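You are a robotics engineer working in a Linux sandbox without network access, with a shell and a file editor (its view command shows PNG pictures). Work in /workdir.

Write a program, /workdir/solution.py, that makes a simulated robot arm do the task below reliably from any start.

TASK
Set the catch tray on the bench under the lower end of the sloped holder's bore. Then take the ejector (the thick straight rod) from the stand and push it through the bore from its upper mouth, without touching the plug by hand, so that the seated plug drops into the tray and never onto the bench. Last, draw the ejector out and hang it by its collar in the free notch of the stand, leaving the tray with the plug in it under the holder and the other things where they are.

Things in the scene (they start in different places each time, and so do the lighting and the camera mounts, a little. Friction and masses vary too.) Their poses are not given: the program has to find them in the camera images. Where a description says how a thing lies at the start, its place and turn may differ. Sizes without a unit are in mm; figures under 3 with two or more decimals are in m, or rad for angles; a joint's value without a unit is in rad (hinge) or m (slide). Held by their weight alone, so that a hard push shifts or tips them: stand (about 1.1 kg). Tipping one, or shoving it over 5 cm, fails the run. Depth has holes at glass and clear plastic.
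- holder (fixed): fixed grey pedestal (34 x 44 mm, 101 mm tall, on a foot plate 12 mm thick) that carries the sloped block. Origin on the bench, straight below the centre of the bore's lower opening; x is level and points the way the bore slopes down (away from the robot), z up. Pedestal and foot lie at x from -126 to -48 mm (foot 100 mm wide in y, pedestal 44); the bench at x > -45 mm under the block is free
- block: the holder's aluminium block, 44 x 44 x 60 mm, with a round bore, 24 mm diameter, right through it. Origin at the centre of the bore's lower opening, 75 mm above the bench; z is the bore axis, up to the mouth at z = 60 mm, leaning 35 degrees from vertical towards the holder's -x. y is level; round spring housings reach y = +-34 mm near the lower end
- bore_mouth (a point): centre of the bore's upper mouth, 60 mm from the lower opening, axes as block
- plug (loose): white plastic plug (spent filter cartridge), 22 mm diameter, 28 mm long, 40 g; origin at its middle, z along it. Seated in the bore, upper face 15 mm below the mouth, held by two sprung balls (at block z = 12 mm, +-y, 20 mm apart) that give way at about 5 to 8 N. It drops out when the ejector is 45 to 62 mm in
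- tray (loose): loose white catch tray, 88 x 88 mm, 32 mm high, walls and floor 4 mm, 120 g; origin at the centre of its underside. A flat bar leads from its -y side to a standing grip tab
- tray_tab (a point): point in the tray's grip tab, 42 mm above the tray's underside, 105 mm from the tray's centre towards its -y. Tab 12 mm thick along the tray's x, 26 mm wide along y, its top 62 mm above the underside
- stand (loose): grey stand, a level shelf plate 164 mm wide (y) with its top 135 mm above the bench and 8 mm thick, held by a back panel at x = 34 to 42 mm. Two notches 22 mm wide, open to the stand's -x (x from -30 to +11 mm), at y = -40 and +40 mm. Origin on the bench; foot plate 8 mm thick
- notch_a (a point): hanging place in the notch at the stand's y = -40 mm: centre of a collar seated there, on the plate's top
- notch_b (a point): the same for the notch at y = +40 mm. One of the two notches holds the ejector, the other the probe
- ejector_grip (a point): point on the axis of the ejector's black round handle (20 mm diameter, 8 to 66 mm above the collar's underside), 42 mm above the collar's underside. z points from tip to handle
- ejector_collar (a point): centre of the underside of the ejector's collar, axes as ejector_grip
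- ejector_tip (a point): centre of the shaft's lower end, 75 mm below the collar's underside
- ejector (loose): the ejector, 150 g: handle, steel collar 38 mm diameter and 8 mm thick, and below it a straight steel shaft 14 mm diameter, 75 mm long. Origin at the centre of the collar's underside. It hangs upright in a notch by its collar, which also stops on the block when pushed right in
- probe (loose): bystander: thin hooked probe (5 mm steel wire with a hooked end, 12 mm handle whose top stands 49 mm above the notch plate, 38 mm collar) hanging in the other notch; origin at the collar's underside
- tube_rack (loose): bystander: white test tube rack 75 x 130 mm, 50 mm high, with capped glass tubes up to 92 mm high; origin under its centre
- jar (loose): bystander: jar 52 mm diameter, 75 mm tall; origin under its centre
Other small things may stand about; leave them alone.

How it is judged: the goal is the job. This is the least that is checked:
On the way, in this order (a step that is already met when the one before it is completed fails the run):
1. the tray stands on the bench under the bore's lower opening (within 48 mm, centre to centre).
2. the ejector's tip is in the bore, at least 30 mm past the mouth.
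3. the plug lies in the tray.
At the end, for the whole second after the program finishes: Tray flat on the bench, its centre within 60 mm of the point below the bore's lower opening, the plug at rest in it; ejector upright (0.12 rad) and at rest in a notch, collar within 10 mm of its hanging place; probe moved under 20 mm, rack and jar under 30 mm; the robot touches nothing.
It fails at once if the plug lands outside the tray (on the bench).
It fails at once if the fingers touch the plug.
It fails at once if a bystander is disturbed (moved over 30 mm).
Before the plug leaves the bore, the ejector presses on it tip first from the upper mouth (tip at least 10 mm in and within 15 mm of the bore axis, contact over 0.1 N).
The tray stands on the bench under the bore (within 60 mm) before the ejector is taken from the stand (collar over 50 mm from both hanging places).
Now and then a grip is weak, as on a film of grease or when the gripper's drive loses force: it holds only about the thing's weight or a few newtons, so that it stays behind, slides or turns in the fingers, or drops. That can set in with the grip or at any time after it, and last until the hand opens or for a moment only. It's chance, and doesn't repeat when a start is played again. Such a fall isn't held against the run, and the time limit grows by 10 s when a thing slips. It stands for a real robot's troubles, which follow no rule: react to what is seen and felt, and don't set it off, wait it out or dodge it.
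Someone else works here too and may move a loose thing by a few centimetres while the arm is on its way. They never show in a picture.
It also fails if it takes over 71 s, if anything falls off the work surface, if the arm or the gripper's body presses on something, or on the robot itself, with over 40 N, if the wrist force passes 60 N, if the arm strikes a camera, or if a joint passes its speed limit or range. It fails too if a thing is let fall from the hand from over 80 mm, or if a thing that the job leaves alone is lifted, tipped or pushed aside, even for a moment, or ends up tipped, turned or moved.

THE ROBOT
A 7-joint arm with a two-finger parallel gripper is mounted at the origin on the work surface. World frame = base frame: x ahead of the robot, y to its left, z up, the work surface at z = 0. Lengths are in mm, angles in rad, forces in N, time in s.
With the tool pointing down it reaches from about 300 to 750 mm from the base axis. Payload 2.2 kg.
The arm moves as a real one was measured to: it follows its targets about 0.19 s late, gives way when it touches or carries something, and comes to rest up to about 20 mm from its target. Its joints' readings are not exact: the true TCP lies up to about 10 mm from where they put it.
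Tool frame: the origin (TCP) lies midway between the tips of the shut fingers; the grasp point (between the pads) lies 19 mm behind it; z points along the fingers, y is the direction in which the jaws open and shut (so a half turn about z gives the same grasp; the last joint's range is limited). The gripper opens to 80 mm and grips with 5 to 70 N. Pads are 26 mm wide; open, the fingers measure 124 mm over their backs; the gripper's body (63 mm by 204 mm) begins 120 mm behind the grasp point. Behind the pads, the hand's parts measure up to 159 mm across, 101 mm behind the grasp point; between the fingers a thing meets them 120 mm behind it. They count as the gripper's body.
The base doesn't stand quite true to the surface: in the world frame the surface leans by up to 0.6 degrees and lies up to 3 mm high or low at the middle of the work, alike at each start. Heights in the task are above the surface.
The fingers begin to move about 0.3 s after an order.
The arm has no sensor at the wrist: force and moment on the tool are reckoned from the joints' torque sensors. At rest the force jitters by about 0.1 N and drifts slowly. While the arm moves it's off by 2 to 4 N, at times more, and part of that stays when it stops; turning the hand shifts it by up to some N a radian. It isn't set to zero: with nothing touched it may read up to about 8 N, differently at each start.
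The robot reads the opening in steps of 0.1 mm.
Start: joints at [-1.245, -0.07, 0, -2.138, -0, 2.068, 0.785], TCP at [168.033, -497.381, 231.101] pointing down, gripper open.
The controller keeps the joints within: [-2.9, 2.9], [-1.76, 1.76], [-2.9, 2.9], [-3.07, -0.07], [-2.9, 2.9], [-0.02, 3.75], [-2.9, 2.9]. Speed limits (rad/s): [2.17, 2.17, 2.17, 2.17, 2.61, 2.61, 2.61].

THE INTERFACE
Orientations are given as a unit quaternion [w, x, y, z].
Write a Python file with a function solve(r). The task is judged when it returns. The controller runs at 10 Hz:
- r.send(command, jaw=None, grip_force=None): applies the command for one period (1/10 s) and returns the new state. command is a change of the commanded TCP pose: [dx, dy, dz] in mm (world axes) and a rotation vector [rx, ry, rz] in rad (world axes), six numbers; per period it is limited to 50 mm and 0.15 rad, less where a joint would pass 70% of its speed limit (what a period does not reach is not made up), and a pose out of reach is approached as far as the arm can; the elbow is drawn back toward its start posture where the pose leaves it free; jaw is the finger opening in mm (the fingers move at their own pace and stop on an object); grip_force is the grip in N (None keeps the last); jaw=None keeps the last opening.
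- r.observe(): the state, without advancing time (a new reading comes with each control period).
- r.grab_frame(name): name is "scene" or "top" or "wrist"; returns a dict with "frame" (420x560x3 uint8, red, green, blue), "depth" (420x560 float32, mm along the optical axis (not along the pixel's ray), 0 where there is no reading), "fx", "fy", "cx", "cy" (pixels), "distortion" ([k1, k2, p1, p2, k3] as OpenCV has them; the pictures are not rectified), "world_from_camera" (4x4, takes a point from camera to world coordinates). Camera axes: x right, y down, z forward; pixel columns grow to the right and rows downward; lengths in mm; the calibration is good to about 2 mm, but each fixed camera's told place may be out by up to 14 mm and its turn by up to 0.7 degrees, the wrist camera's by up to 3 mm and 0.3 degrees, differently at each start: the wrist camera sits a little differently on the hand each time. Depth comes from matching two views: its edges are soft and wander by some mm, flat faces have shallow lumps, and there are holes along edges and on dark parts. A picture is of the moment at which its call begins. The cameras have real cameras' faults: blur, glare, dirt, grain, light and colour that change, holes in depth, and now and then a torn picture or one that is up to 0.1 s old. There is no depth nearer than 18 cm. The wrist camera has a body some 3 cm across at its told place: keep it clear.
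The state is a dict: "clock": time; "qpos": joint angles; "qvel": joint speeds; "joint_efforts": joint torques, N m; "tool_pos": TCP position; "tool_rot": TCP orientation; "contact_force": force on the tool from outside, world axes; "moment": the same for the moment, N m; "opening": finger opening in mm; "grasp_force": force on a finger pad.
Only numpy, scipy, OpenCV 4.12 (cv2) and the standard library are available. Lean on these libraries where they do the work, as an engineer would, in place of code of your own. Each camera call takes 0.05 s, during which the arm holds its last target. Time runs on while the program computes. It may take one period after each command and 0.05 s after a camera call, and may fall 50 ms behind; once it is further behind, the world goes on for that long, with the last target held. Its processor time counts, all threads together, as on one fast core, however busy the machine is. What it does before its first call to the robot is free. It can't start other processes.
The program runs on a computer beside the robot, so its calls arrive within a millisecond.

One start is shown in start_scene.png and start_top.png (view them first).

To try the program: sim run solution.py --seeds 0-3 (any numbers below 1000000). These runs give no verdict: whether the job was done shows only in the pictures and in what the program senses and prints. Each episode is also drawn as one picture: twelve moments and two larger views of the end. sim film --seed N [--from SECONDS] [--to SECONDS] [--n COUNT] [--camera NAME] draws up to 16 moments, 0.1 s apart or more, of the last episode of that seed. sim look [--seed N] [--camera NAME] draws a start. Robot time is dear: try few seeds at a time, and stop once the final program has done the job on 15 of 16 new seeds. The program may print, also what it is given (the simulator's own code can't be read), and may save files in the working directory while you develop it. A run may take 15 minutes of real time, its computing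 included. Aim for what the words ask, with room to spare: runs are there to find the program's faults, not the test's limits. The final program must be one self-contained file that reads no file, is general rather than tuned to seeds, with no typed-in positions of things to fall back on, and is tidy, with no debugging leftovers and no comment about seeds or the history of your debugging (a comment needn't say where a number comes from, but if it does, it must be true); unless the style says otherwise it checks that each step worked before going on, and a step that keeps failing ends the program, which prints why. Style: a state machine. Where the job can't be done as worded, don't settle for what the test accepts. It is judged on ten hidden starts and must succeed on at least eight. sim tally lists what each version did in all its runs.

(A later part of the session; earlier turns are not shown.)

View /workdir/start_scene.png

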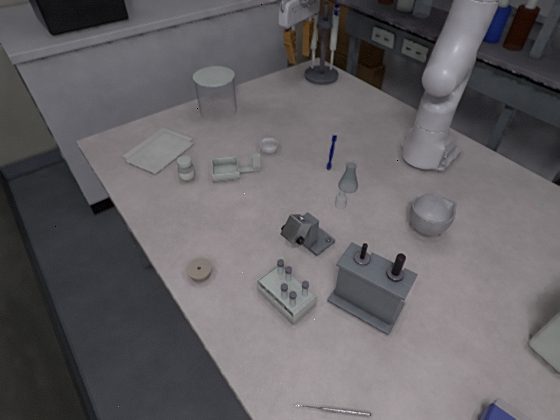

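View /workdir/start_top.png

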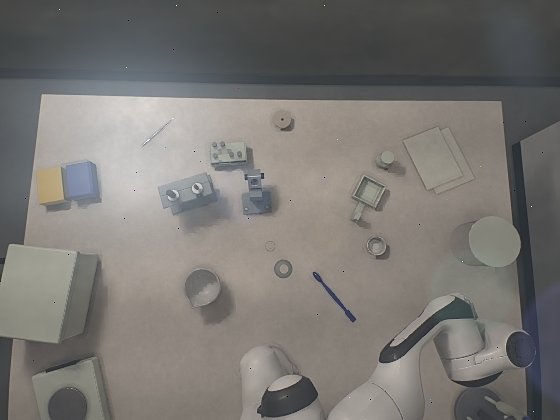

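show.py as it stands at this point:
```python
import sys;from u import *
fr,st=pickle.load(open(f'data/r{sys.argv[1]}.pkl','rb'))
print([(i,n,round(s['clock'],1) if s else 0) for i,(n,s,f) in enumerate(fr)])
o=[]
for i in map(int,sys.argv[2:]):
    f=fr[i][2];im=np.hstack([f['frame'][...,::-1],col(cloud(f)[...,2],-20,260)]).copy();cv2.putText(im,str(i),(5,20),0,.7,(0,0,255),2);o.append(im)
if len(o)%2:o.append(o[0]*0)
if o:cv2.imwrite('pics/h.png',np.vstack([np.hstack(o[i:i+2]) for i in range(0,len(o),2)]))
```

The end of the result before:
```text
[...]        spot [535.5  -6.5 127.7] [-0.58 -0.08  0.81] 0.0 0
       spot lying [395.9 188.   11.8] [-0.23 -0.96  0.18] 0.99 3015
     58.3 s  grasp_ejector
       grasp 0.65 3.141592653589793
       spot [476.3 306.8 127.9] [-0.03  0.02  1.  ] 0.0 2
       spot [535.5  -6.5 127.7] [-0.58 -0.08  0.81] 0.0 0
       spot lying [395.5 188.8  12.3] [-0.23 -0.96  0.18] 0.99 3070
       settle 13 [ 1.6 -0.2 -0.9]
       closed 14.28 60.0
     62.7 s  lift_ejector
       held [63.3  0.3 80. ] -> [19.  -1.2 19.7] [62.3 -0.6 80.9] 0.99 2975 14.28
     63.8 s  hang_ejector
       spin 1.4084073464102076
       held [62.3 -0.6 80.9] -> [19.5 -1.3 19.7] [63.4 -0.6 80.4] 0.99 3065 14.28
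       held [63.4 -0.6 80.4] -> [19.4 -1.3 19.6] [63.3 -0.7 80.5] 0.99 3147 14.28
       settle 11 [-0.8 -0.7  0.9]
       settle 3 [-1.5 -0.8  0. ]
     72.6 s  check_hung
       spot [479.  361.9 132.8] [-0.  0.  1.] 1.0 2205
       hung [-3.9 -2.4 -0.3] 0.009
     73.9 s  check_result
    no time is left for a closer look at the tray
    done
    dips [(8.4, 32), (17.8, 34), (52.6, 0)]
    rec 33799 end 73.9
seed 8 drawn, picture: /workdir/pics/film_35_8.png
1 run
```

```bash
cd /workdir; grep floor c.txt; python3 - <<'E'
import pickle
fr,st=pickle.load(open('data/r33799.pkl','rb'))
for s in st:
    if 7.8<s['clock']<9.6 or 16.5<s['clock']<18.1 or 25<s['clock']<26.5:print(round(s['clock'],1),s['tool_pos'].round(),s['contact_force'].round(),round(s['opening'],1),round(s['grasp_force']))
E
python3 show.py 33799 3 6 9 2; cp pics/h.png pics/w.png; python3 show.py 33407 9 10 11 12;cp pics/h.png pics/p.png; python3 show.py 32091 11 12 13 14
```

View /workdir/pics/w.png

View /workdir/pics/p.png

View /workdir/pics/h.png

```text
       floor 10991 -5.9
       floor 10436 -11.7
       floor 12213 3.4
       floor 12217 3.5
7.9 [ 524. -393.   29.] [5. 1. 3.] 31.8 0
8.0 [ 524. -393.   29.] [5. 1. 3.] 22.2 0
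8.1 [ 524. -393.   29.] [5. 1. 4.] 12.3 0
8.2 [ 524. -393.   29.] [5. 0. 4.] 9.8 60
8.3 [ 524. -393.   29.] [5. 1. 3.] 9.8 60
8.4 [ 524. -393.   29.] [5. 1. 3.] 10.4 32
8.5 [ 525. -393.   30.] [5. 1. 1.] 10.4 32
8.6 [ 524. -393.   37.] [5. 1. 0.] 10.4 32
8.7 [ 524. -393.   49.] [7. 2. 1.] 9.4 60
8.8 [ 524. -393.   61.] [6. 2. 2.] 9.4 60
8.9 [ 524. -393.   68.] [ 6.  4. -0.] 9.4 60
9.0 [ 524. -393.   70.] [8. 3. 0.] 9.4 60
9.1 [ 523. -393.   69.] [8. 2. 0.] 9.4 60
9.2 [ 522. -392.   67.] [6. 1. 1.] 9.4 60
9.3 [ 521. -391.   67.] [6. 2. 0.] 9.4 60
9.4 [ 521. -391.   67.] [6. 2. 0.] 9.4 60
9.6 [ 521. -391.   67.] [ 5.  3. -0.] 9.4 60
16.6 [ 520. -395.   29.] [5. 2. 1.] 12.3 0
16.7 [ 520. -395.   29.] [6. 2. 1.] 9.5 60
16.8 [ 520. -395.   29.] [6. 2. 1.] 9.5 60
16.9 [ 520. -395.   29.] [6. 2. 0.] 9.5 60
17.0 [ 520. -395.   31.] [ 5.  1. -1.] 9.5 60
17.1 [ 519. -395.   37.] [ 6.  4. -1.] 9.5 60
17.2 [ 519. -394.   48.] [ 5.  2. -1.] 9.5 60
17.3 [ 519. -395.   60.] [6. 2. 0.] 9.5 60
17.4 [ 519. -395.   68.] [ 6.  2. -1.] 9.5 60
17.5 [ 519. -395.   69.] [6. 2. 0.] 9.5 60
17.6 [ 519. -394.   69.] [5. 3. 0.] 9.5 60
17.7 [ 518. -393.   68.] [ 5.  3. -0.] 9.5 60
17.8 [ 517. -393.   67.] [ 4.  2. -0.] 10.2 34
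17.9 [ 517. -393.   67.] [6. 2. 0.] 9.4 60
18.1 [ 517. -393.   67.] [6. 2. 1.] 9.4 60
25.1 [ 519. -394.   29.] [7. 1. 3.] 12.3 0
25.1 [ 519. -394.   29.] [7. 2. 3.] 9.5 60
25.2 [ 519. -394.   29.] [7. 1. 3.] 9.5 60
25.4 [ 519. -394.   29.] [7. 1. 2.] 9.5 60
25.4 [ 520. -394.   31.] [ 6.  2. -0.] 9.5 60
25.6 [ 519. -394.   37.] [ 4. -0. -0.] 9.5 60
25.6 [ 519. -393.   48.] [7. 1. 0.] 9.5 60
25.8 [ 519. -394.   60.] [5. 2. 1.] 9.5 60
25.9 [ 519. -394.   68.] [5. 2. 1.] 9.5 60
25.9 [ 519. -394.   69.] [7. 2. 1.] 9.5 60
26.1 [ 518. -393.   69.] [5. 1. 1.] 9.5 60
26.1 [ 517. -393.   68.] [5. 2. 1.] 9.5 60
26.2 [ 517. -392.   67.] [6. 2. 0.] 9.5 60
26.4 [ 517. -392.   67.] [7. 2. 1.] 9.5 60
[(0, 'top', 0), (1, 'wrist', 3.5), (2, 'wrist', 6.0), (3, 'wrist', 9.4), (4, 'wrist', 12.8), (5, 'wrist', 14.1), (6, 'wrist', 17.9), (7, 'wrist', 21.2), (8, 'wrist', 22.6), (9, 'wrist', 26.4), (10, 'wrist', 29.1), (11, 'wrist', 33.4), (12, 'wrist', 36.4), (13, 'wrist', 37.9), (14, 'wrist', 42.0), (15, 'wrist', 45.0), (16, 'wrist', 49.6), (17, 'wrist', 51.1), (18, 'wrist', 54.8), (19, 'wrist', 58.3), (20, 'wrist', 59.7), (21, 'wrist', 63.8), (22, 'wrist', 66.8), (23, 'wrist', 68.3), (24, 'wrist', 73.9)]
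[(0, 'top', 0), (1, 'wrist', 3.5), (2, 'wrist', 6.0), (3, 'wrist', 9.4), (4, 'wrist', 11.4), (5, 'wrist', 15.4), (6, 'wrist', 18.7), (7, 'wrist', 19.8), (8, 'wrist', 23.3), (9, 'wrist', 27.4), (10, 'wrist', 32.1), (11, 'wrist', 36.0), (12, 'wrist', 39.1), (13, 'wrist', 39.4), (14, 'wrist', 39.6), (15, 'wrist', 39.7)]
[(0, 'top', 0), (1, 'wrist', 3.5), (2, 'wrist', 5.7), (3, 'wrist', 9.1), (4, 'wrist', 12.8), (5, 'wrist', 16.8), (6, 'wrist', 19.8), (7, 'wrist', 20.9), (8, 'wrist', 24.9), (9, 'wrist', 27.8), (10, 'wrist', 32.5), (11, 'wrist', 35.0), (12, 'wrist', 36.3), (13, 'wrist', 38.8), (14, 'wrist', 40.1), (15, 'wrist', 42.3), (16, 'wrist', 46.9), (17, 'wrist', 50.0), (18, 'wrist', 51.3), (19, 'wrist', 56.4), (20, 'wrist', 58.4)]
```

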